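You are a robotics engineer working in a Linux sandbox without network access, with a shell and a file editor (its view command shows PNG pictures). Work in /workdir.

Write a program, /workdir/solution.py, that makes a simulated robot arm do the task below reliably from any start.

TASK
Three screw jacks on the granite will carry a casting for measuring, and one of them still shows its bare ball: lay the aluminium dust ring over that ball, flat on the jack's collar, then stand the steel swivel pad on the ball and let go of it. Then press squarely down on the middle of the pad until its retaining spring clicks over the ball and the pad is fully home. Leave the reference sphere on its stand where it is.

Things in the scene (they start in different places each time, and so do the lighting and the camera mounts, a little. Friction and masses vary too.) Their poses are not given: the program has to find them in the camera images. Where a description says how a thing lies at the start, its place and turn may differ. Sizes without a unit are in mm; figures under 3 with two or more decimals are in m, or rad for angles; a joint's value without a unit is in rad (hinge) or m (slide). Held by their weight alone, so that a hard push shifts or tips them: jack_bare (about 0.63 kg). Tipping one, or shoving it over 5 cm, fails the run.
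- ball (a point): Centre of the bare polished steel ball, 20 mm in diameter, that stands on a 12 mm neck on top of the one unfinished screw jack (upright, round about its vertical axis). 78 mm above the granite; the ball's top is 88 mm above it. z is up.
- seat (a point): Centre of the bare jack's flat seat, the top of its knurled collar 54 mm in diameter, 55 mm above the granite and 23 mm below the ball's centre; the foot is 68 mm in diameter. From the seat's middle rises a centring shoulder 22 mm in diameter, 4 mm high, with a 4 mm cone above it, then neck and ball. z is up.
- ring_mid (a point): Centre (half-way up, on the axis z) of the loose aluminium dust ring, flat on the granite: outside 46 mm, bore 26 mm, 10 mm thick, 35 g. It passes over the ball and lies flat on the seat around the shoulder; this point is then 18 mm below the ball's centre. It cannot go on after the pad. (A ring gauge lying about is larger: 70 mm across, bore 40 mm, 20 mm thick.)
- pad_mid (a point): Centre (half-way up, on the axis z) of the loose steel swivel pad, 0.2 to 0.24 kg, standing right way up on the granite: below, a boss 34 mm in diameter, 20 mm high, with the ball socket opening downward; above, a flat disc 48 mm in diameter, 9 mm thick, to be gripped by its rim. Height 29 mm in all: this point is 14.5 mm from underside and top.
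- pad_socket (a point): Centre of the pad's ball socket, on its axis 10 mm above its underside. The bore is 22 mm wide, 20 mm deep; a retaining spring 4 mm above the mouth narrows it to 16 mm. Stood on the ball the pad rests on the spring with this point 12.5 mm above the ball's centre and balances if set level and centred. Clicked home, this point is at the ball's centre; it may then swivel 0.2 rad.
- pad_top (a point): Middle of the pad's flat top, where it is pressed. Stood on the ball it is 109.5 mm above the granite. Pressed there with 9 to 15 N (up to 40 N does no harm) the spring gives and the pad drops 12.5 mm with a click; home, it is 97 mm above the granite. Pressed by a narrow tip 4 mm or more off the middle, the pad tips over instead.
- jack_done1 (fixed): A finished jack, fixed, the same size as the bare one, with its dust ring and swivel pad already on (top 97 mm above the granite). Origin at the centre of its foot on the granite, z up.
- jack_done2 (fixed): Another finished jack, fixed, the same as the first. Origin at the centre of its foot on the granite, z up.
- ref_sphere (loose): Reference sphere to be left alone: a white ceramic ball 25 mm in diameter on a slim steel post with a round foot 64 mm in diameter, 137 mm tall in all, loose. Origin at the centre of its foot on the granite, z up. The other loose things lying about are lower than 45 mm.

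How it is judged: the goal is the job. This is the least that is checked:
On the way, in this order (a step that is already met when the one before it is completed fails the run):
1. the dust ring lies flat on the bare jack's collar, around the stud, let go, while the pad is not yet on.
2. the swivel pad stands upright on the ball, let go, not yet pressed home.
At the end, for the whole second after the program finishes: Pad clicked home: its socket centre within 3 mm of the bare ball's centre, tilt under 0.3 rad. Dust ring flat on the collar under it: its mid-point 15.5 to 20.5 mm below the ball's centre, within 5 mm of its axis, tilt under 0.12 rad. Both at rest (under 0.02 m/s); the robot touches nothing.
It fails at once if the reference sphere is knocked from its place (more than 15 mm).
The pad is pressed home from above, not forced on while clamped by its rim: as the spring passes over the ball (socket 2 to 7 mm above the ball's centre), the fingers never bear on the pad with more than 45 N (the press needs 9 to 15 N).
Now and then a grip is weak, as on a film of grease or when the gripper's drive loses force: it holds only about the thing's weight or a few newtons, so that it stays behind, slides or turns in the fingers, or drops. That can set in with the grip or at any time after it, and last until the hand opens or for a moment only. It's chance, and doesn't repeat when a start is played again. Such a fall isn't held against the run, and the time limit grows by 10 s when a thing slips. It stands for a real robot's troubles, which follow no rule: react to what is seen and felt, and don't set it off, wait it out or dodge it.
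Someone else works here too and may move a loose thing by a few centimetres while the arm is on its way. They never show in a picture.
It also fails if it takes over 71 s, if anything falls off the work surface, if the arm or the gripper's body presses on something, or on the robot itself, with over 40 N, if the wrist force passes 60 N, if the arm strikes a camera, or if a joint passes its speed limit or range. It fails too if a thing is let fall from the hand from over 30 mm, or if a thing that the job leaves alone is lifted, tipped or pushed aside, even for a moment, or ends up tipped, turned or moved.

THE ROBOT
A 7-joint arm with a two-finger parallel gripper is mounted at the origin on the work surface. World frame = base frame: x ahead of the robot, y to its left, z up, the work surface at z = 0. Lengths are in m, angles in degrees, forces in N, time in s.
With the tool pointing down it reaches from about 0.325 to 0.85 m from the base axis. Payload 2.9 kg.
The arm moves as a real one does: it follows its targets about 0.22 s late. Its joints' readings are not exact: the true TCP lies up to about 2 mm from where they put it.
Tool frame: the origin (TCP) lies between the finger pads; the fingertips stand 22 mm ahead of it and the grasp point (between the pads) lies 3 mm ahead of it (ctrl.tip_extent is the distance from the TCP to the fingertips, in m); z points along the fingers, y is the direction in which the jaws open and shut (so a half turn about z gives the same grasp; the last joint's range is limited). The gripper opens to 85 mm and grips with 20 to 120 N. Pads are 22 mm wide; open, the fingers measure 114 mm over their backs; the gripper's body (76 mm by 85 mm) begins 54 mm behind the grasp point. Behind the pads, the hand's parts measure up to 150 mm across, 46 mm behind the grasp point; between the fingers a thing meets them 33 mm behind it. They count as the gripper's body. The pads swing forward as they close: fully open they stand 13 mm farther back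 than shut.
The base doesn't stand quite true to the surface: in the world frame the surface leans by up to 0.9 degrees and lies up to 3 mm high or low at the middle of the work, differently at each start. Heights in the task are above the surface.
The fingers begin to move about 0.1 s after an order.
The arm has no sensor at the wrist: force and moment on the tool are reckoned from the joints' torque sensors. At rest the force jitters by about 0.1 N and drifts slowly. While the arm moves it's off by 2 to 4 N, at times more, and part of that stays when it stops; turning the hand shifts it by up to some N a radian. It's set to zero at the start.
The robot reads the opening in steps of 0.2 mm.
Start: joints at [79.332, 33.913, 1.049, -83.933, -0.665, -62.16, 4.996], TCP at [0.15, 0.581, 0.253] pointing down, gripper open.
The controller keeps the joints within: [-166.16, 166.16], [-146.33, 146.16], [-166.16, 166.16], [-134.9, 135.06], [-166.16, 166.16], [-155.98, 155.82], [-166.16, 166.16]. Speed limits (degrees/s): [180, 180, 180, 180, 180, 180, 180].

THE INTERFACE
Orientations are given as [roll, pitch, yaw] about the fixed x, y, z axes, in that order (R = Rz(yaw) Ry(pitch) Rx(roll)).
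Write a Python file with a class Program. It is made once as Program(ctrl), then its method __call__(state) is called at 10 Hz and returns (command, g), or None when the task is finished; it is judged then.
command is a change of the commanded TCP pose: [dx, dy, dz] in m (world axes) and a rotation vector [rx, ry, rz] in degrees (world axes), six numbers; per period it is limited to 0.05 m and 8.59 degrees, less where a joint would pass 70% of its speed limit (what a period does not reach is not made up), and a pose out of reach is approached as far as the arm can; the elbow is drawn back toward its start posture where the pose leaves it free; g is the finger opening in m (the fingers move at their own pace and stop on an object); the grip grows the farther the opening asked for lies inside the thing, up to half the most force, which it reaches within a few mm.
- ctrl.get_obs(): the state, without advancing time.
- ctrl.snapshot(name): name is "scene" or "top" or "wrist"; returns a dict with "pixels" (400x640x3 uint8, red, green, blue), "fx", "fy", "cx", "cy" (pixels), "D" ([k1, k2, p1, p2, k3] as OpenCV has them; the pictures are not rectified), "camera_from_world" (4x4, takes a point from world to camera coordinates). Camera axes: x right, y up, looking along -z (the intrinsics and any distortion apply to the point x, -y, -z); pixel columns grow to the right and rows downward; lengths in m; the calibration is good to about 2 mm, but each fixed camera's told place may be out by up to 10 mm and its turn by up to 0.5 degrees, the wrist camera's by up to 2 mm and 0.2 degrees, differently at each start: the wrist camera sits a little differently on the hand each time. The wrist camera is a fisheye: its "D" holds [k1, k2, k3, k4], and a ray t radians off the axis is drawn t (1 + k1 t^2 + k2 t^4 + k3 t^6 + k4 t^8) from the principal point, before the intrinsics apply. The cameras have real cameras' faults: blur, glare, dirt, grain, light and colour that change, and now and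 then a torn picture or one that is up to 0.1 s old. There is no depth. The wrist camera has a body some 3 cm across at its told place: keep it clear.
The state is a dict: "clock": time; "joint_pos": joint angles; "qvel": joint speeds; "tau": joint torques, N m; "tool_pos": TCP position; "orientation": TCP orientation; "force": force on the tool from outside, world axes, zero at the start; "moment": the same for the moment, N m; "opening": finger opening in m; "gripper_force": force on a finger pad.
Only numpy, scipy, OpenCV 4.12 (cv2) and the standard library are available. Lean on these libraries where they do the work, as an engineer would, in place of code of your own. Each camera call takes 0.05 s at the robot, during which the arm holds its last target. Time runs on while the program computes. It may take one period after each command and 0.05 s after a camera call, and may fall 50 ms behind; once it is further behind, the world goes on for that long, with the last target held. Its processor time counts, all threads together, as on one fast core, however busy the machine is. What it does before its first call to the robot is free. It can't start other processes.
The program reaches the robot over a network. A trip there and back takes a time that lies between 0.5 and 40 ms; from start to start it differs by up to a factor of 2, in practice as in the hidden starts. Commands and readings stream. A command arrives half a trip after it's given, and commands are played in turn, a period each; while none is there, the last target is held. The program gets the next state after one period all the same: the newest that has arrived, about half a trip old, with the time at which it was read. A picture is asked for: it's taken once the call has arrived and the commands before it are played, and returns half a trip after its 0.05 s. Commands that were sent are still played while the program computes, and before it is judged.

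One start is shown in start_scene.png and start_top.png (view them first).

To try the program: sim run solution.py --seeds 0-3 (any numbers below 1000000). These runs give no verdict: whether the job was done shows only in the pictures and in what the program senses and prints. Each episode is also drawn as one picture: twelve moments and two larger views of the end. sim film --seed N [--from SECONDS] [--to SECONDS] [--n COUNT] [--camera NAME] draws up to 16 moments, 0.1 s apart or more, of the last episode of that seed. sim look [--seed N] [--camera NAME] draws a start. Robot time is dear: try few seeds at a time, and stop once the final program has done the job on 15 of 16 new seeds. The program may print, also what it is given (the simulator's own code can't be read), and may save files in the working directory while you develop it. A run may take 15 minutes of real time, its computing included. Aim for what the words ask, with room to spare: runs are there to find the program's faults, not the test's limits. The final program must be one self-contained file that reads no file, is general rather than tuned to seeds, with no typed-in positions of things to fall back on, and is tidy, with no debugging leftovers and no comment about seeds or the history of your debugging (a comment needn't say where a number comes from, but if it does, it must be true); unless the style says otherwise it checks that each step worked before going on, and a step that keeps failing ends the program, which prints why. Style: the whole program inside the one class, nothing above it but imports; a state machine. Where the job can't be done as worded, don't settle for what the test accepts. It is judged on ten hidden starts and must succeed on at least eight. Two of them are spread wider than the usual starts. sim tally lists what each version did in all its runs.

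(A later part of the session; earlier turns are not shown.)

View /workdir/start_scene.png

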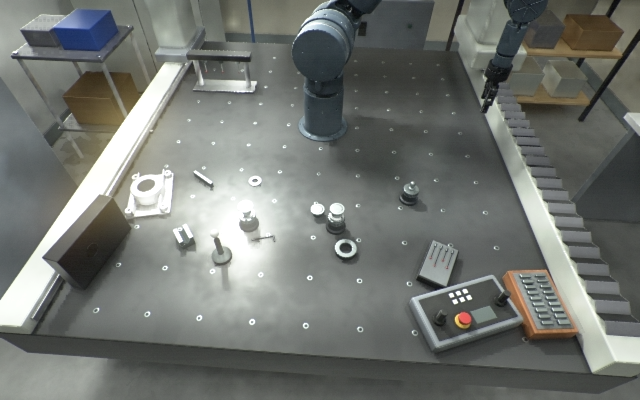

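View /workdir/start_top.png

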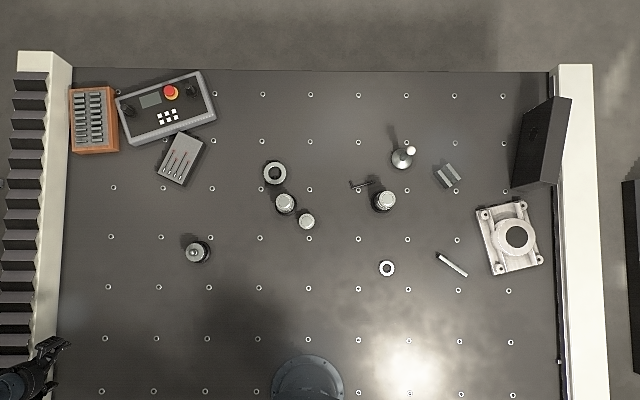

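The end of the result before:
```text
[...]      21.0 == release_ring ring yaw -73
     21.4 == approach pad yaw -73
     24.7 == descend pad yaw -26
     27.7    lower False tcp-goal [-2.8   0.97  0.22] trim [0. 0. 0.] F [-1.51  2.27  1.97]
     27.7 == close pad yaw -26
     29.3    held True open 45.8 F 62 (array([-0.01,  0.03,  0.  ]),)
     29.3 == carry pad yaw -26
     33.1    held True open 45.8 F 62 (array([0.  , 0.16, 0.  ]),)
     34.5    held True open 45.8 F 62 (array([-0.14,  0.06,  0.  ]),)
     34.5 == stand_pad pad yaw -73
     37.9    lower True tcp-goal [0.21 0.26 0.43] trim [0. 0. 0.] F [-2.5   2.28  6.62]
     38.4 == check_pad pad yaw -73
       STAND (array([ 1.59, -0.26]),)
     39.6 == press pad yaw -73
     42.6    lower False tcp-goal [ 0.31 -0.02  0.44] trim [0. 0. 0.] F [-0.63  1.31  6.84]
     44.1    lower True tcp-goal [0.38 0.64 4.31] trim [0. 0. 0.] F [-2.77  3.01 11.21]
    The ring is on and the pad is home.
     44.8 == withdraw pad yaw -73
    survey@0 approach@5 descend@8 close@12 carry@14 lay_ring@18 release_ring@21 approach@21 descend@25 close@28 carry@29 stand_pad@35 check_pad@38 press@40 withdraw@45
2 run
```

```bash
cd /workdir && cat > inject.py <<'E'

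_Dev = Program
class Program(_Dev):
    PART, STATE, AFTER = open('inj').read().split()
    def __call__(s,st):
        r=super().__call__(st)
        if r is None: return r
        if s.part==s.PART and s.name==s.STATE and not hasattr(s,'t0'): s.t0=st['clock']
        if hasattr(s,'t0') and 0<=st['clock']-s.t0-float(s.AFTER)<0.4:
            print('INJECT',st['clock'],st['tool_pos']); return r[0],0.056
        return r
E
echo 1 > verb; echo "ring carry 1.2" > inj; cat solution.py devtail.py inject.py > dev.py; sim run dev.py --seeds 24 | grep -v -E "see |mount|printed"
```

```text
seed 24: ran (57.02 s, 0.9 s of it while the program computed)
  peaks (forces smoothed over 0.04 s; joint_speed as a share of its limit): {'wrist_N': 15.98, 'joint_speed': 0.34}; upsets: ['dust_ring was moved 35 mm at 3.0 s']
    tag 76c24a
      0.0 == survey ring yaw 76
      4.9 == approach ring yaw 0
      8.4 == descend ring yaw 52
     11.4    lower False tcp-goal [-0.   -0.05  0.47] trim [0. 0. 0.] F [-1.25  0.58  2.01]
     11.4 == close ring yaw 52
     12.9    held True open 42.5 F 61 (array([0.04, 0.08, 0.  ]),)
     12.9 == carry ring yaw 52
    INJECT 14.2083 [ 0.48 -0.1   0.14]
    INJECT 14.3083 [ 0.47 -0.13  0.14]
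     14.4 == dropped ring yaw 56
    INJECT 14.4083 [ 0.46 -0.15  0.14]
    INJECT 14.5083 [ 0.44 -0.18  0.14]
    14.9 s: the ring was dropped; going to 'search'.
     14.9 == search ring yaw 56
     18.3 == approach ring yaw 0
     20.3 == descend ring yaw 54
     23.5    lower False tcp-goal [-0.11 -0.01  0.49] trim [0. 0. 0.] F [-1.74  1.43  1.18]
     23.5 == close ring yaw 54
     25.0    held True open 42.5 F 61 (array([-0.03,  0.04,  0.  ]),)
     25.0 == carry ring yaw 54
     27.0    held True open 42.5 F 61 (array([-0.18, -0.2 ,  0.  ]),)
     29.0    held True open 42.5 F 61 (array([-0.16, -0.26,  0.  ]),)
     29.0 == lay_ring ring yaw 56
     32.1    lower True tcp-goal [0.38 0.32 6.73] trim [0. 0. 0.] F [-2.18  2.87 12.37]
     32.1 == release_ring ring yaw 56
     32.5 == approach pad yaw 56
     35.6 == descend pad yaw 44
     38.7    lower False tcp-goal [ 0.06 -0.09  0.44] trim [0. 0. 0.] F [-0.72  1.38  1.86]
     38.7 == close pad yaw 44
     40.3    held True open 45.8 F 62 (array([0.05, 0.1 , 0.  ]),)
     40.3 == carry pad yaw 44
     43.6    held True open 45.8 F 62 (array([-0.28, -0.18,  0.  ]),)
     45.0    held True open 45.8 F 62 (array([-0.28,  0.02,  0.  ]),)
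     45.0 == stand_pad pad yaw 56
     48.2    lower True tcp-goal [-0.04 -0.31  1.11] trim [0. 0. 0.] F [-1.82 -1.53  2.42]
     48.8 == check_pad pad yaw 56
       STAND (array([ 0.57, -0.4 ]),)
     50.0 == press pad yaw 56
     53.0    lower False tcp-goal [0.24 0.03 0.36] trim [0. 0. 0.] F [-1.16  1.07  3.61]
     54.3    lower True tcp-goal [ 0.06 -1.06  5.51] trim [0. 0. 0.] F [-3.3   0.17 11.5 ]
    The ring is on and the pad is home.
     55.0 == withdraw pad yaw 56
    survey@0 approach@5 descend@8 close@11 carry@13 dropped@14 search@15 approach@18 descend@20 close@23 carry@25 lay_ring@29 release_ring@32 approach@33 descend@36 close@39 carry@40 stand_pad@45 check_pad@49 press@50 withdraw@55
seed 24 drawn, picture: /workdir/pics/film_48_24.png
1 run
```

```bash
cd /workdir && echo "pad carry 1.4" > inj; sim run dev.py --seeds 24,20 | grep -v -E "see |mount|printed|lower|held" | awk '/INJECT/||/seed/||/peaks/||/survey@/||/going/||/Stopped/||/home/||/STAND/'; echo "ring lay_ring 0.0" > inj;  sim run dev.py --seeds 21 | awk '/INJECT/||/seed/||/peaks/||/survey@/||/going/||/Stopped/||/home/||/STAND/'
```

```text
seed 24: ran (46.76 s, 0.99 s of it while the program computed)
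  peaks (forces smoothed over 0.04 s; joint_speed as a share of its limit): {'wrist_N': 16.45, 'joint_speed': 0.31}; upsets: ['dust_ring was moved 35 mm at 3.0 s']
    INJECT 29.925 [0.45 0.12 0.14]
    INJECT 30.025 [0.44 0.09 0.14]
    INJECT 30.125 [0.44 0.06 0.14]
    INJECT 30.225 [0.44 0.04 0.14]
    30.6 s: the pad was dropped; going to 'search'.
    35.6 s: the pad is not where it was; going to 'search'.
    40.4 s: the pad is not where it was; going to 'search'.
    Stopped: the pad is not where it was, and trying again has not helped.
    survey@0 approach@5 descend@9 close@12 carry@13 lay_ring@17 release_ring@20 approach@21 descend@24 close@27 carry@28 dropped@30 search@31 approach@34 search@36 approach@38 search@40 approach@43 withdraw@45
seed 20: stopped at 48.74 s: the force at the wrist passed 60 N (48.74 s, 0.97 s of it while the program computed)
  peaks (forces smoothed over 0.04 s; joint_speed as a share of its limit): {'wrist_N': 61.46, 'joint_speed': 0.39}; upsets: ['dust_ring was moved 26 mm at 4.0 s']
    INJECT 29.225 [ 0.5  -0.    0.15]
    INJECT 29.325 [ 0.5  -0.03  0.15]
    INJECT 29.425 [ 0.49 -0.05  0.15]
    INJECT 29.525 [ 0.48 -0.08  0.15]
    29.9 s: the pad was dropped; going to 'search'.
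    38.1 s: the pad has moved; going to 'approach'.
    43.1 s: the pad has moved; going to 'approach'.
seed 20 drawn, picture: /workdir/pics/film_50_20.png
seed 24 drawn, picture: /workdir/pics/film_50_24.png
seed 21: ran (44.08 s, 0.88 s of it while the program computed)
  peaks (forces smoothed over 0.04 s; joint_speed as a share of its limit): {'wrist_N': 59.96, 'joint_speed': 0.27}
    INJECT 16.1417 [0.4  0.17 0.12]
    INJECT 16.425 [0.4  0.17 0.12]
    INJECT 16.525 [0.4  0.17 0.12]
    18.2 s: the ring fell over the jack; going to 'feel_ring'.
       STAND (array([-0.01,  0.71]),)
    The ring is on and the pad is home.
    survey@0 approach@5 descend@7 close@10 carry@12 lay_ring@16 dropped@18 feel_ring@18 release_ring@22 approach@23 descend@25 close@28 carry@30 stand_pad@33 check_pad@36 press@38 withdraw@42
seed 21 drawn, picture: /workdir/pics/film_51_21.png
```

View /workdir/pics/film_50_20.png

View /workdir/pics/film_50_24.png

```bash
cd /workdir && ls -t d | head -4; cat lg.py; cat ov.py
```

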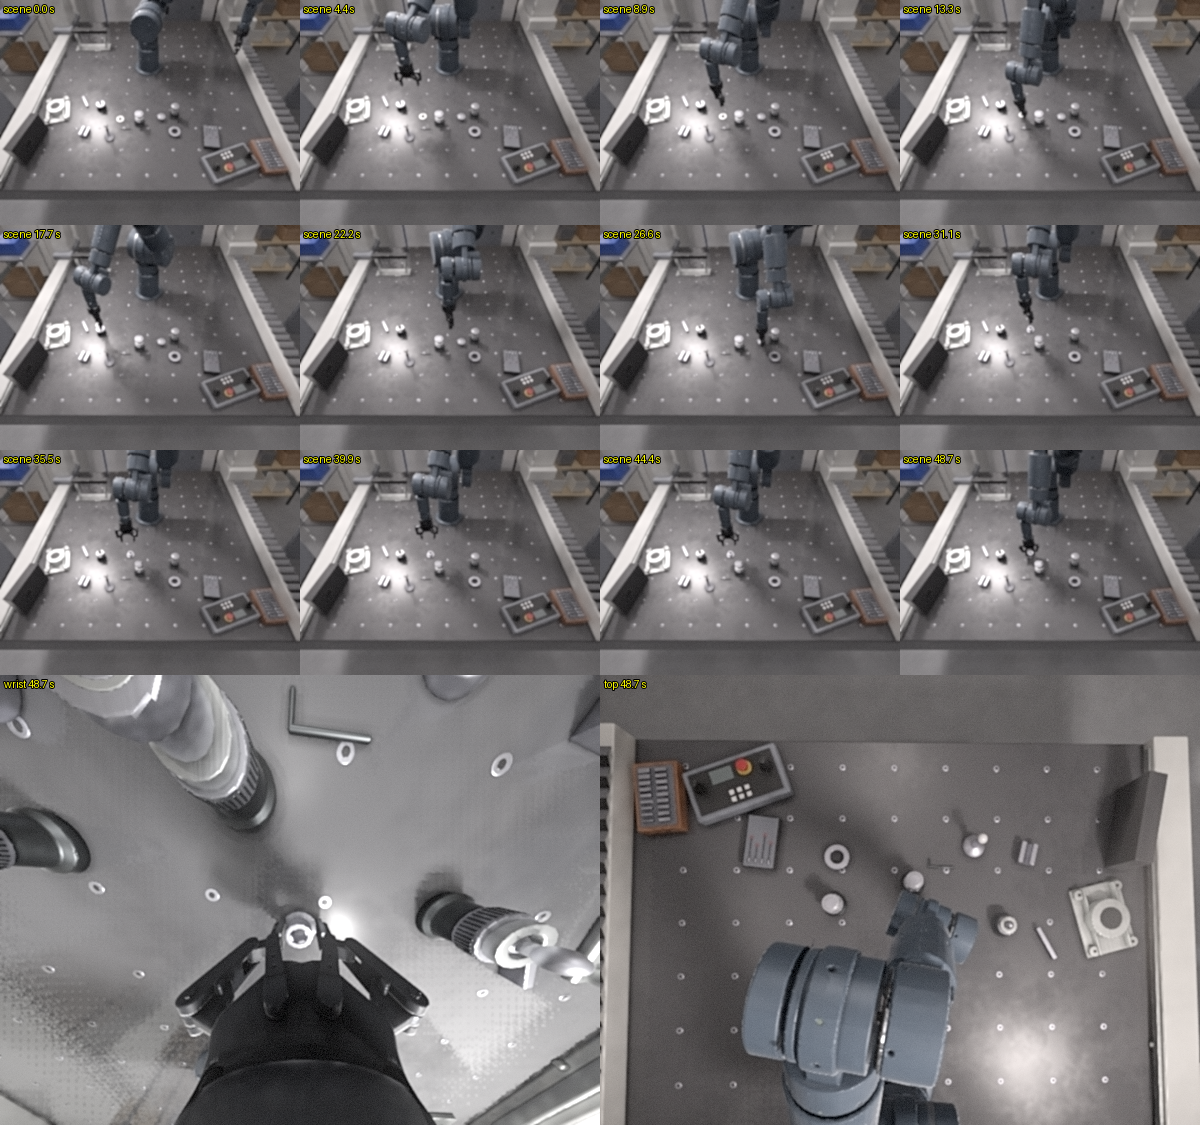

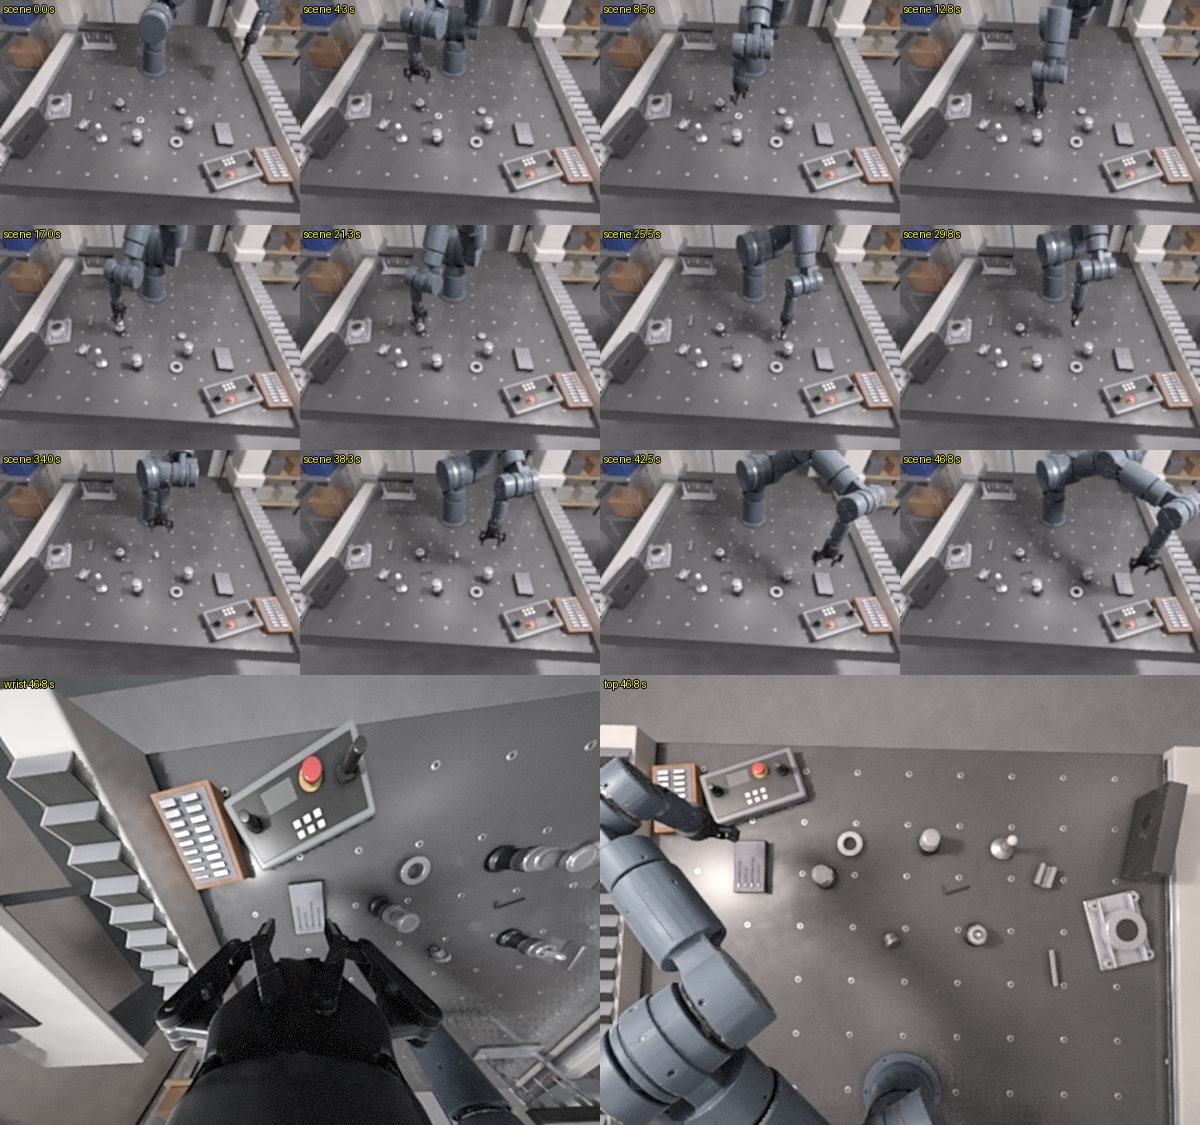

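```text
r_30cb48.pkl
r_2e7bcb.pkl
r_76c24a.pkl
r_e7cb5e.pkl
import pickle,sys,numpy as np
np.set_printoptions(precision=2,suppress=True,linewidth=200,floatmode='fixed',sign=' ')
d=pickle.load(open('d/r_%s.pkl'%sys.argv[1],'rb'))
for l in d['log']:
    if float(sys.argv[2])<=l['clock']<=float(sys.argv[3]):
        print('%.1f'%l['clock'],l['state'][:5],'z %.2f'%(l['tool_pos'][2]*1e3),'e',(l['tool_pos']-l['aim'][:3])*1e3,'c',None if l['cmd'] is None else l['cmd'][:3]*1e3,'F',l['force'],'o %.1f %.0f'%(l['opening']*1e3,l['gripper_force']),np.array([l['orientation'][0]%360-180,l['orientation'][1]]))
import pickle,sys,numpy as np,cv2
from solution import Program
p=Program(None)
d=pickle.load(open('d/r_%s.pkl'%sys.argv[1],'rb'));t0,t1=(float(sys.argv[2]),float(sys.argv[3])) if len(sys.argv)>2 else (0,99)
T=[];last=None
for i,s in enumerate(d['shots']):
    if not s['fisheye'] or s['state']=='survey' or not t0<=s['t']<=t1 or s['t']==last: continue
    last=s['t'];v=p.make_view(s,True);k=3
    im=cv2.resize(s['pixels'][140:300,242:402,::-1],None,fx=k,fy=k,interpolation=cv2.INTER_CUBIC)
    for f in d['fits']:
        if d['shots'][f['i']]['t']!=s['t']: continue
        c=f['r']['centre'] if f['r'] else f['c0'];a=np.linspace(0,6.283,30)
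        P=c+p.CIRCLES[f['kind']][0][0]*np.c_[np.cos(a),np.sin(a),0*a]
        uv=cv2.fisheye.projectPoints(((P-f['C'])@f['R'].T)[None],np.zeros(3),np.zeros(3),v['K'],v['D'])[0][0]
        for q in (uv-[242,140]+.5)*k-.5: cv2.circle(im,tuple(np.round(q).astype(int)),1,(0,255,0) if f['r'] else (0,0,255),-1)
    cv2.putText(im,'%.1f %s'%(s['t'],s['state']),(4,18),0,.6,(0,255,255),2);T.append(im)
T=T[:20];T+=[T[0]*0]*(-len(T)%4)
cv2.imwrite('w.png',np.vstack([np.hstack(T[i:i+4]) for i in range(0,len(T),4)]))
```

```bash
cd /workdir && python3 lg.py 30cb48 16 23 | cut -c1-170; python3 - <<'E'
import pickle,glob,os,numpy as np
for f in sorted(glob.glob('d/r_*.pkl'),key=os.path.getmtime):
    try: d=pickle.load(open(f,'rb'))
    except Exception as e: continue
    L=d['log']
    idx=[i for i,l in enumerate(L) if i>8 and all(L[i-k]['g']<0.04 and L[i-k]['g']>0.01 for k in range(8)) and l['gripper_force']<45]
    if idx: print(f,[( round(L[i]['clock'],1),L[i]['state'][:5],round(L[i]['gripper_force'],1),round(L[i]['opening']*1e3,1)) for i in idx[:14]],len(idx))
print(len(glob.glob('d/r_*.pkl')))
E
```

```bash
cd /workdir && sim tally | tail -40; grep -rh -i "upsets" *.txt | head -30
```

```text
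16.0 carry z 121.03 e [ 0.99  0.17  0.98] c [ 0.00  0.00  0.00] F [ 3.50  0.81  0.25] o 43.0 61 [-0.17  0.25]
16.1 lay_r z 120.87 e [ 0.92  0.40  3.32] c [-0.14 -0.26 -2.50] F [ 4.31 -0.15  0.84] o 43.0 61 [-0.16  0.25]
16.4 lay_r z 120.65 e [ 0.51  0.32  6.09] c [ 0.00  0.00 -3.00] F [ 3.53  0.21  0.08] o 43.0 61 [-0.14  0.27]
16.5 lay_r z 119.76 e [ 0.53  0.27  8.20] c [ 0.00  0.00 -3.00] F [ 1.72 -0.01  1.97] o 54.7 0 [-0.14  0.26]
16.6 lay_r z 117.55 e [ 0.27  0.08  9.00] c [ 0.00  0.00 -3.00] F [ 0.87  0.21  0.89] o 56.1 0 [-0.14  0.30]
16.7 lay_r z 114.78 e [ 0.07 -0.05  9.22] c [ 0.00  0.00 -3.00] F [ 1.20  0.56  2.38] o 56.1 0 [-0.14  0.34]
16.8 lay_r z 111.89 e [ 0.02 -0.10  9.34] c [ 0.00  0.00 -3.00] F [ 1.87 -0.03  1.79] o 44.0 0 [-0.14  0.35]
16.9 lay_r z 109.00 e [ 0.04 -0.10  9.45] c [ 0.00  0.00 -3.00] F [ 0.67  0.45  0.14] o 35.9 0 [-0.14  0.34]
17.0 lay_r z 106.10 e [ 0.08 -0.07  9.55] c [ 0.00  0.00 -3.00] F [ 1.52  1.08  1.17] o 35.9 0 [-0.14  0.33]
17.1 lay_r z 103.17 e [ 0.10 -0.05  9.62] c [ 0.00  0.00 -3.00] F [ 0.68 -1.06  2.21] o 35.9 0 [-0.14  0.33]
17.2 lay_r z 100.20 e [ 0.12 -0.04  9.65] c [ 0.00  0.00 -3.00] F [ 1.68  0.56  1.59] o 35.9 0 [-0.14  0.32]
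17.3 lay_r z 97.22 e [ 0.13 -0.03  9.67] c [ 0.00  0.00 -3.00] F [ 2.59 -0.82  0.99] o 35.9 0 [-0.14  0.32]
17.4 lay_r z 94.23 e [ 0.13 -0.03  8.87] c [ 0.00  0.00 -2.20] F [ 1.39 -0.20 -0.95] o 35.9 0 [-0.14  0.32]
17.5 lay_r z 91.24 e [ 0.13 -0.03  7.20] c [ 0.00  0.00 -1.32] F [ 1.13  0.52  0.79] o 35.9 0 [-0.14  0.32]
17.6 lay_r z 88.45 e [ 0.06 -0.07  5.20] c [ 0.00  0.00 -0.79] F [ 3.22 -0.11  0.86] o 35.9 0 [-0.14  0.33]
17.7 dropp z 87.81 e [ 0.18 -0.14 -0.20] c [ 0.00  0.00  4.77] F [-5.49  2.68 44.79] o 35.9 22 [-0.14  0.35]
17.8 dropp z 87.66 e [ 0.24 -0.20 -0.35] c [ 0.00  0.00  0.00] F [-10.62   3.45  64.46] o 35.9 32 [-0.13  0.35]
17.9 dropp z 86.16 e [ 0.28  0.38 -1.86] c [ 0.00  0.00  0.00] F [ 1.40  2.92  8.95] o 48.0 4 [-0.11  0.33]
18.0 dropp z 86.26 e [ 0.43 -0.14 -1.76] c [ 0.00  0.00  0.00] F [ 3.37 -0.68  2.04] o 62.6 0 [-0.14  0.31]
18.1 dropp z 86.04 e [ 0.05 -0.30 -1.97] c [ 0.00  0.00  0.00] F [ 1.76 -1.61  0.99] o 64.0 0 [-0.14  0.36]
18.2 feel_ z 86.13 e [-0.19 -0.07 -1.89] c [ 0.28  0.12  0.00] F [ 1.16 -1.21  1.44] o 64.0 0 [-0.13  0.34]
18.3 feel_ z 86.14 e [-0.66 -0.58 -1.88] c [ 0.56  0.23  0.00] F [ 0.92 -2.04  0.85] o 64.0 0 [-0.14  0.34]
18.4 feel_ z 86.12 e [-1.21 -0.72 -1.89] c [ 0.56  0.23  0.00] F [ 0.69 -2.53  1.02] o 64.0 0 [-0.13  0.34]
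18.5 feel_ z 86.12 e [-1.49 -0.73 -1.89] c [ 0.28  0.12  0.00] F [ 1.35 -2.65  0.30] o 64.0 0 [-0.13  0.33]
18.6 feel_ z 86.14 e [-1.72 -0.95 -1.17] c [ 0.00  0.00 -0.70] F [ 1.59 -0.98  0.81] o 64.0 0 [-0.13  0.38]
18.7 feel_ z 86.12 e [-3.12 -1.38 -1.19] c [ 0.00  0.00  0.00] F [ 2.44 -0.23  0.74] o 64.0 0 [-0.12  0.62]
18.8 feel_ z 86.14 e [-3.18 -1.37 -1.17] c [ 0.00  0.00  0.00] F [ 2.62 -0.29  0.75] o 64.0 0 [-0.11  0.63]
18.9 feel_ z 86.22 e [-2.85 -1.26 -1.10] c [ 0.00  0.00  0.00] F [ 1.67 -1.56  0.89] o 64.0 0 [-0.11  0.61]
19.0 feel_ z 86.67 e [-1.19 -0.25  0.06] c [ 0.00  0.00 -0.70] F [ 2.27 -1.62 -0.10] o 64.0 0 [-0.09  0.44]
19.1 feel_ z 86.80 e [-0.60  0.05  0.89] c [ 0.00  0.00 -0.70] F [ 1.85 -1.08 -0.75] o 64.0 0 [-0.09  0.39]
19.2 feel_ z 86.87 e [-0.39  0.11  1.65] c [ 0.00  0.00 -0.70] F [ 2.01 -0.53 -0.60] o 64.0 0 [-0.09  0.37]
19.3 feel_ z 87.09 e [-0.09 -0.58  2.58] c [ 0.00  0.00 -0.70] F [ 2.02 -1.72  0.29] o 64.0 0 [-0.14  0.35]
19.4 feel_ z 87.05 e [-0.15 -0.48  3.24] c [ 0.00  0.00 -0.70] F [ 2.68 -0.80  0.96] o 64.0 0 [-0.13  0.35]
19.5 feel_ z 87.06 e [-0.13 -0.55  3.95] c [ 0.00  0.00 -0.70] F [ 2.66 -0.86  1.12] o 64.0 0 [-0.14  0.35]
19.6 feel_ z 87.08 e [-0.11 -0.55  4.66] c [ 0.00  0.00 -0.70] F [ 2.40 -1.80  0.64] o 64.0 0 [-0.14  0.35]
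19.7 feel_ z 87.06 e [-0.13 -0.51  5.35] c [ 0.00  0.00 -0.70] F [ 2.56 -1.30  1.15] o 64.0 0 [-0.13  0.35]
19.8 feel_ z 86.85 e [-0.02 -0.21  5.83] c [ 0.00  0.00 -0.70] F [ 2.41 -1.26  1.77] o 64.0 0 [-0.09  0.29]
19.9 feel_ z 85.25 e [ 0.91 -0.12  4.93] c [ 0.00  0.00 -0.70] F [ 1.78 -1.48 -1.22] o 64.0 0 [-0.14  0.17]
20.0 feel_ z 83.48 e [ 0.68 -0.36  3.87] c [ 0.00  0.00 -0.70] F [ 1.36 -1.16  1.08] o 64.0 0 [-0.18  0.25]
20.1 feel_ z 82.24 e [ 0.78 -0.53  3.33] c [ 0.00  0.00 -0.70] F [ 0.69 -0.59  0.66] o 64.0 0 [-0.21  0.27]
20.2 feel_ z 81.44 e [ 0.96 -0.52  3.22] c [ 0.00  0.00 -0.70] F [ 0.34 -0.89  0.94] o 64.0 0 [-0.23  0.25]
20.3 feel_ z 80.73 e [ 1.10 -0.21  3.04] c [ 0.00  0.00 -0.53] F [ 0.63 -2.56 -0.09] o 64.0 0 [-0.22  0.22]
20.4 feel_ z 79.80 e [ 0.96  0.99  2.11] c [ 0.00  0.00  0.00] F [ 0.82 -1.77  0.19] o 64.0 0 [-0.16  0.21]
20.5 feel_ z 79.08 e [ 0.98  1.32  1.40] c [ 0.00  0.00  0.00] F [ 1.21 -1.03 -0.01] o 64.0 0 [-0.15  0.20]
20.6 feel_ z 78.61 e [ 0.98  1.51  0.93] c [ 0.00  0.00  0.00] F [ 1.59 -1.54  0.39] o 64.0 0 [-0.14  0.20]
20.7 feel_ z 78.44 e [ 1.17  1.29  0.75] c [ 0.00  0.00  0.00] F [ 1.37 -0.75  0.40] o 64.0 0 [-0.13  0.19]
20.8 feel_ z 78.39 e [ 1.35  0.88  0.71] c [ 0.00  0.00  0.00] F [ 1.36 -0.99  0.45] o 64.0 0 [-0.13  0.19]
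20.9 feel_ z 78.37 e [ 1.41  0.70  0.69] c [ 0.00  0.00  0.00] F [ 1.15 -1.30  0.71] o 64.0 0 [-0.13  0.19]
21.0 feel_ z 78.34 e [ 1.40  0.69  0.66] c [ 0.00  0.00  0.00] F [ 1.17 -0.66  0.96] o 64.0 0 [-0.12  0.19]
21.1 feel_ z 78.30 e [ 1.36  0.70  0.62] c [ 0.00  0.00  0.00] F [ 1.57 -0.62  1.00] o 64.0 0 [-0.12  0.19]
21.2 feel_ z 77.99 e [ 0.20  0.05  0.30] c [ 0.00  0.00  0.00] F [ 2.95 -0.87  0.67] o 64.0 0 [-0.13  0.31]
21.3 feel_ z 77.92 e [ 0.02 -0.01  0.23] c [ 0.00  0.00  0.00] F [ 3.12  0.02  0.64] o 64.0 0 [-0.13  0.32]
21.4 feel_ z 77.89 e [-0.01 -0.03  0.20] c [ 0.00  0.00  0.00] F [ 2.37 -0.37  0.40] o 52.1 0 [-0.12  0.33]
21.5 feel_ z 78.54 e [ 0.50  0.11  0.85] c [ 0.00  0.00  0.00] F [ 2.30  1.39  9.35] o 43.0 60 [-0.12  0.22]
21.6 feel_ z 78.47 e [ 0.52  0.14  1.29] c [ 0.00  0.00 -0.50] F [ 0.95 -0.02 17.96] o 43.0 61 [-0.13  0.25]
21.7 feel_ z 78.45 e [ 0.53  0.13  1.76] c [ 0.00  0.00 -0.50] F [  0.18   0.29  20.41] o 43.0 61 [-0.13  0.26]
21.8 feel_ z 78.45 e [ 0.53  0.13  2.26] c [ 0.00  0.00 -0.50] F [-0.17  0.43 20.47] o 43.0 61 [-0.13  0.26]
21.9 feel_ z 78.45 e [ 0.53  0.13  2.76] c [ 0.00  0.00 -0.50] F [-0.22  0.60 20.56] o 43.0 61 [-0.13  0.26]
22.0 feel_ z 78.45 e [ 0.53  0.12  3.26] c [ 0.00  0.00 -0.50] F [  0.20   1.11  20.94] o 43.0 61 [-0.13  0.26]
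22.1 relea z 78.30 e [ 0.58  0.11 -0.20] c [ 0.00  0.00  3.32] F [-4.04  1.72 39.02] o 43.0 63 [-0.13  0.25]
22.2 relea z 78.23 e [ 0.58  0.11 -0.27] c [ 0.00  0.00  0.00] F [-5.05  1.40 45.81] o 43.0 64 [-0.12  0.25]
22.3 relea z 76.34 e [-0.68 -0.15 -2.17] c [ 0.00  0.00  0.00] F [ 0.48 -1.54 -1.72] o 55.0 0 [-0.12  0.44]
22.4 relea z 77.28 e [ 0.31  0.32 -1.22] c [ 0.00  0.00  0.00] F [ 2.12 -0.72 -0.38] o 64.0 0 [-0.11  0.27]
22.5 appro z 77.16 e [ 0.14 -0.00 -2.35] c [ 0.00  0.00  1.00] F [ 3.21 -0.18  0.52] o 64.0 0 [-0.12  0.31]
22.6 appro z 76.85 e [-0.31 -0.01 -4.15] c [ 0.00  0.00  1.50] F [-0.11  1.30  0.80] o 64.0 0 [-0.11  0.37]
22.7 appro z 77.12 e [-0.02  0.14 -5.89] c [ 0.00  0.00  2.00] F [ 0.67  0.92  1.38] o 64.0 0 [-0.11  0.32]
22.8 appro z 77.05 e [ -0.04  -0.05 -12.33] c [ 0.00  0.00  6.37] F [ 1.40  0.47  2.23] o 64.0 0 [-0.12  0.33]
22.9 appro z 77.46 e [ -1.45  -0.25 -24.67] c [  0.00   0.00  12.75] F [ 0.27 -0.14 -0.47] o 64.0 0 [-0.08  0.56]
d/r_78c105.pkl [(25.6, 'close', 31.8, 46.6), (25.7, 'close', 31.7, 46.6), (25.8, 'close', 31.6, 46.6), (25.9, 'close', 31.6, 46.6), (26.0, 'close', 31.6, 46.6), (26.1, 'close', 31.6, 46.6), (26.2, 'close', 31.6, 46.6), (26.3, 'carry', 31.6, 46.6), (26.5, 'carry', 31.6, 46.6), (26.6, 'carry', 31.6, 46.6), (26.7, 'carry', 31.6, 46.6), (26.8, 'carry', 31.6, 46.6), (26.9, 'carry', 31.6, 46.6), (27.0, 'carry', 31.6, 46.6)] 73
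d/r_be1bab.pkl [(12.2, 'close', 18.6, 44.0), (12.3, 'close', 18.6, 44.0), (12.4, 'close', 18.0, 44.0), (12.5, 'close', 18.0, 44.0), (12.6, 'close', 18.0, 44.0), (12.7, 'close', 18.0, 44.0), (12.8, 'close', 18.0, 44.0), (12.9, 'carry', 18.0, 44.0), (13.0, 'carry', 18.0, 44.0), (13.1, 'carry', 18.0, 44.0), (13.2, 'carry', 18.0, 44.0), (13.3, 'carry', 18.0, 44.0), (13.4, 'carry', 18.0, 44.0), (13.5, 'carry', 18.0, 44.0)] 319
d/r_3f51cd.pkl [(13.4, 'close', 1.5, 44.7), (13.5, 'close', 1.5, 44.7), (13.6, 'close', 1.5, 44.7), (13.7, 'close', 1.2, 44.7), (13.8, 'close', 0.0, 43.0), (13.9, 'close', 0.0, 35.9), (14.0, 'close', 0.0, 35.9), (25.5, 'carry', 10.0, 44.5), (25.6, 'carry', 5.7, 44.5), (25.7, 'carry', 5.6, 44.5), (25.8, 'carry', 5.6, 44.5), (25.9, 'carry', 5.5, 44.5), (26.0, 'carry', 5.5, 44.5), (26.1, 'carry', 5.5, 44.5)] 66
d/r_3c5670.pkl [(13.1, 'close', 25.2, 43.3), (13.2, 'put_b', 25.2, 43.3), (13.3, 'put_b', 25.2, 43.3), (13.4, 'put_b', 25.2, 43.3), (13.5, 'put_b', 25.2, 43.3), (13.6, 'put_b', 25.2, 43.3), (13.7, 'put_b', 25.2, 43.3), (13.8, 'put_b', 25.2, 43.3), (13.9, 'put_b', 25.2, 43.3), (14.0, 'put_b', 25.2, 43.3), (14.1, 'put_b', 25.2, 43.3), (14.2, 'put_b', 25.2, 43.3), (14.3, 'put_b', 25.2, 43.3)] 13
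d/r_535357.pkl [(26.7, 'close', 17.1, 47.1), (26.8, 'put_b', 17.1, 47.1), (26.9, 'put_b', 17.1, 47.1), (27.0, 'put_b', 16.8, 47.1), (27.1, 'put_b', 16.3, 47.1), (27.2, 'put_b', 16.3, 47.1), (27.3, 'put_b', 16.3, 47.1), (27.4, 'put_b', 16.3, 47.1), (27.5, 'put_b', 16.3, 47.1), (27.6, 'put_b', 16.3, 47.1), (27.7, 'put_b', 16.3, 47.1), (27.8, 'put_b', 16.3, 47.1), (27.9, 'put_b', 16.5, 47.1), (28.0, 'put_b', 16.8, 47.1)] 15
d/r_2c1810.pkl [(27.9, 'close', 25.1, 46.8), (28.0, 'put_b', 25.1, 46.8), (28.1, 'put_b', 25.1, 46.8), (28.2, 'put_b', 25.1, 46.8), (28.3, 'put_b', 25.1, 46.8), (28.4, 'put_b', 25.1, 46.8), (28.5, 'put_b', 25.1, 46.8), (28.6, 'put_b', 25.1, 46.8), (28.7, 'put_b', 25.1, 46.8), (28.8, 'put_b', 25.1, 46.8), (28.9, 'put_b', 25.1, 46.8), (29.0, 'put_b', 25.1, 46.8), (29.1, 'put_b', 25.1, 46.8), (29.2, 'put_b', 25.1, 46.8)] 16
d/r_30cb48.pkl [(16.5, 'lay_r', 0.0, 54.7), (16.6, 'lay_r', 0.0, 56.1), (16.7, 'lay_r', 0.0, 56.1), (16.8, 'lay_r', 0.0, 44.0), (16.9, 'lay_r', 0.0, 35.9), (17.0, 'lay_r', 0.0, 35.9), (17.1, 'lay_r', 0.0, 35.9), (17.2, 'lay_r', 0.0, 35.9), (17.3, 'lay_r', 0.0, 35.9), (17.4, 'lay_r', 0.0, 35.9), (17.5, 'lay_r', 0.0, 35.9), (17.6, 'lay_r', 0.0, 35.9)] 12
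37
```

```text
version 1, probe.py: 1 runs, on seeds 0; peak wrist force 0 N, highest fall 0 mm, largest shift of a thing to be left alone 0 mm
version 2, probe2.py: 1 runs, on seeds 0; peak wrist force 38 N, highest fall 0 mm, largest shift of a thing to be left alone 0 mm
version 3, probe3.py: 10 runs, on seeds 1-10; peak wrist force 2 N, highest fall 0 mm, largest shift of a thing to be left alone 0 mm
version 4, dev.py: 1 runs, on seeds 1; peak wrist force 20 N, highest fall 0 mm, largest shift of a thing to be left alone 0 mm
version 5, dev.py: 4 runs, on seeds 0-3; peak wrist force 22 N, highest fall 0 mm, largest shift of a thing to be left alone 0 mm
version 6, dev.py: 8 runs, on seeds 2-9; peak wrist force 43 N, highest fall 1 mm, largest shift of a thing to be left alone 0 mm
version 7, dev.py: 8 runs, on seeds 2,4-5,10-14; peak wrist force 33 N, highest fall 1 mm, largest shift of a thing to be left alone 0 mm
version 8, dev.py: 12 runs, on seeds 15-26; peak wrist force 29 N, highest fall 1 mm, largest shift of a thing to be left alone 0 mm
version 9, dev.py: 2 runs, on seeds 24-25; peak wrist force 26 N, highest fall 0 mm, largest shift of a thing to be left alone 0 mm
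version 10, dev.py: 4 runs, on seeds 20-21,24; peak wrist force 62 N, highest fall 83 mm, largest shift of a thing to be left alone 0 mm
The program as it stands hasn't run.
  peaks (forces smoothed over 0.04 s; joint_speed as a share of its limit): {'wrist_N': 17.87, 'joint_speed': 0.29}; upsets: ['dust_ring was moved 35 mm at 3.0 s']
```

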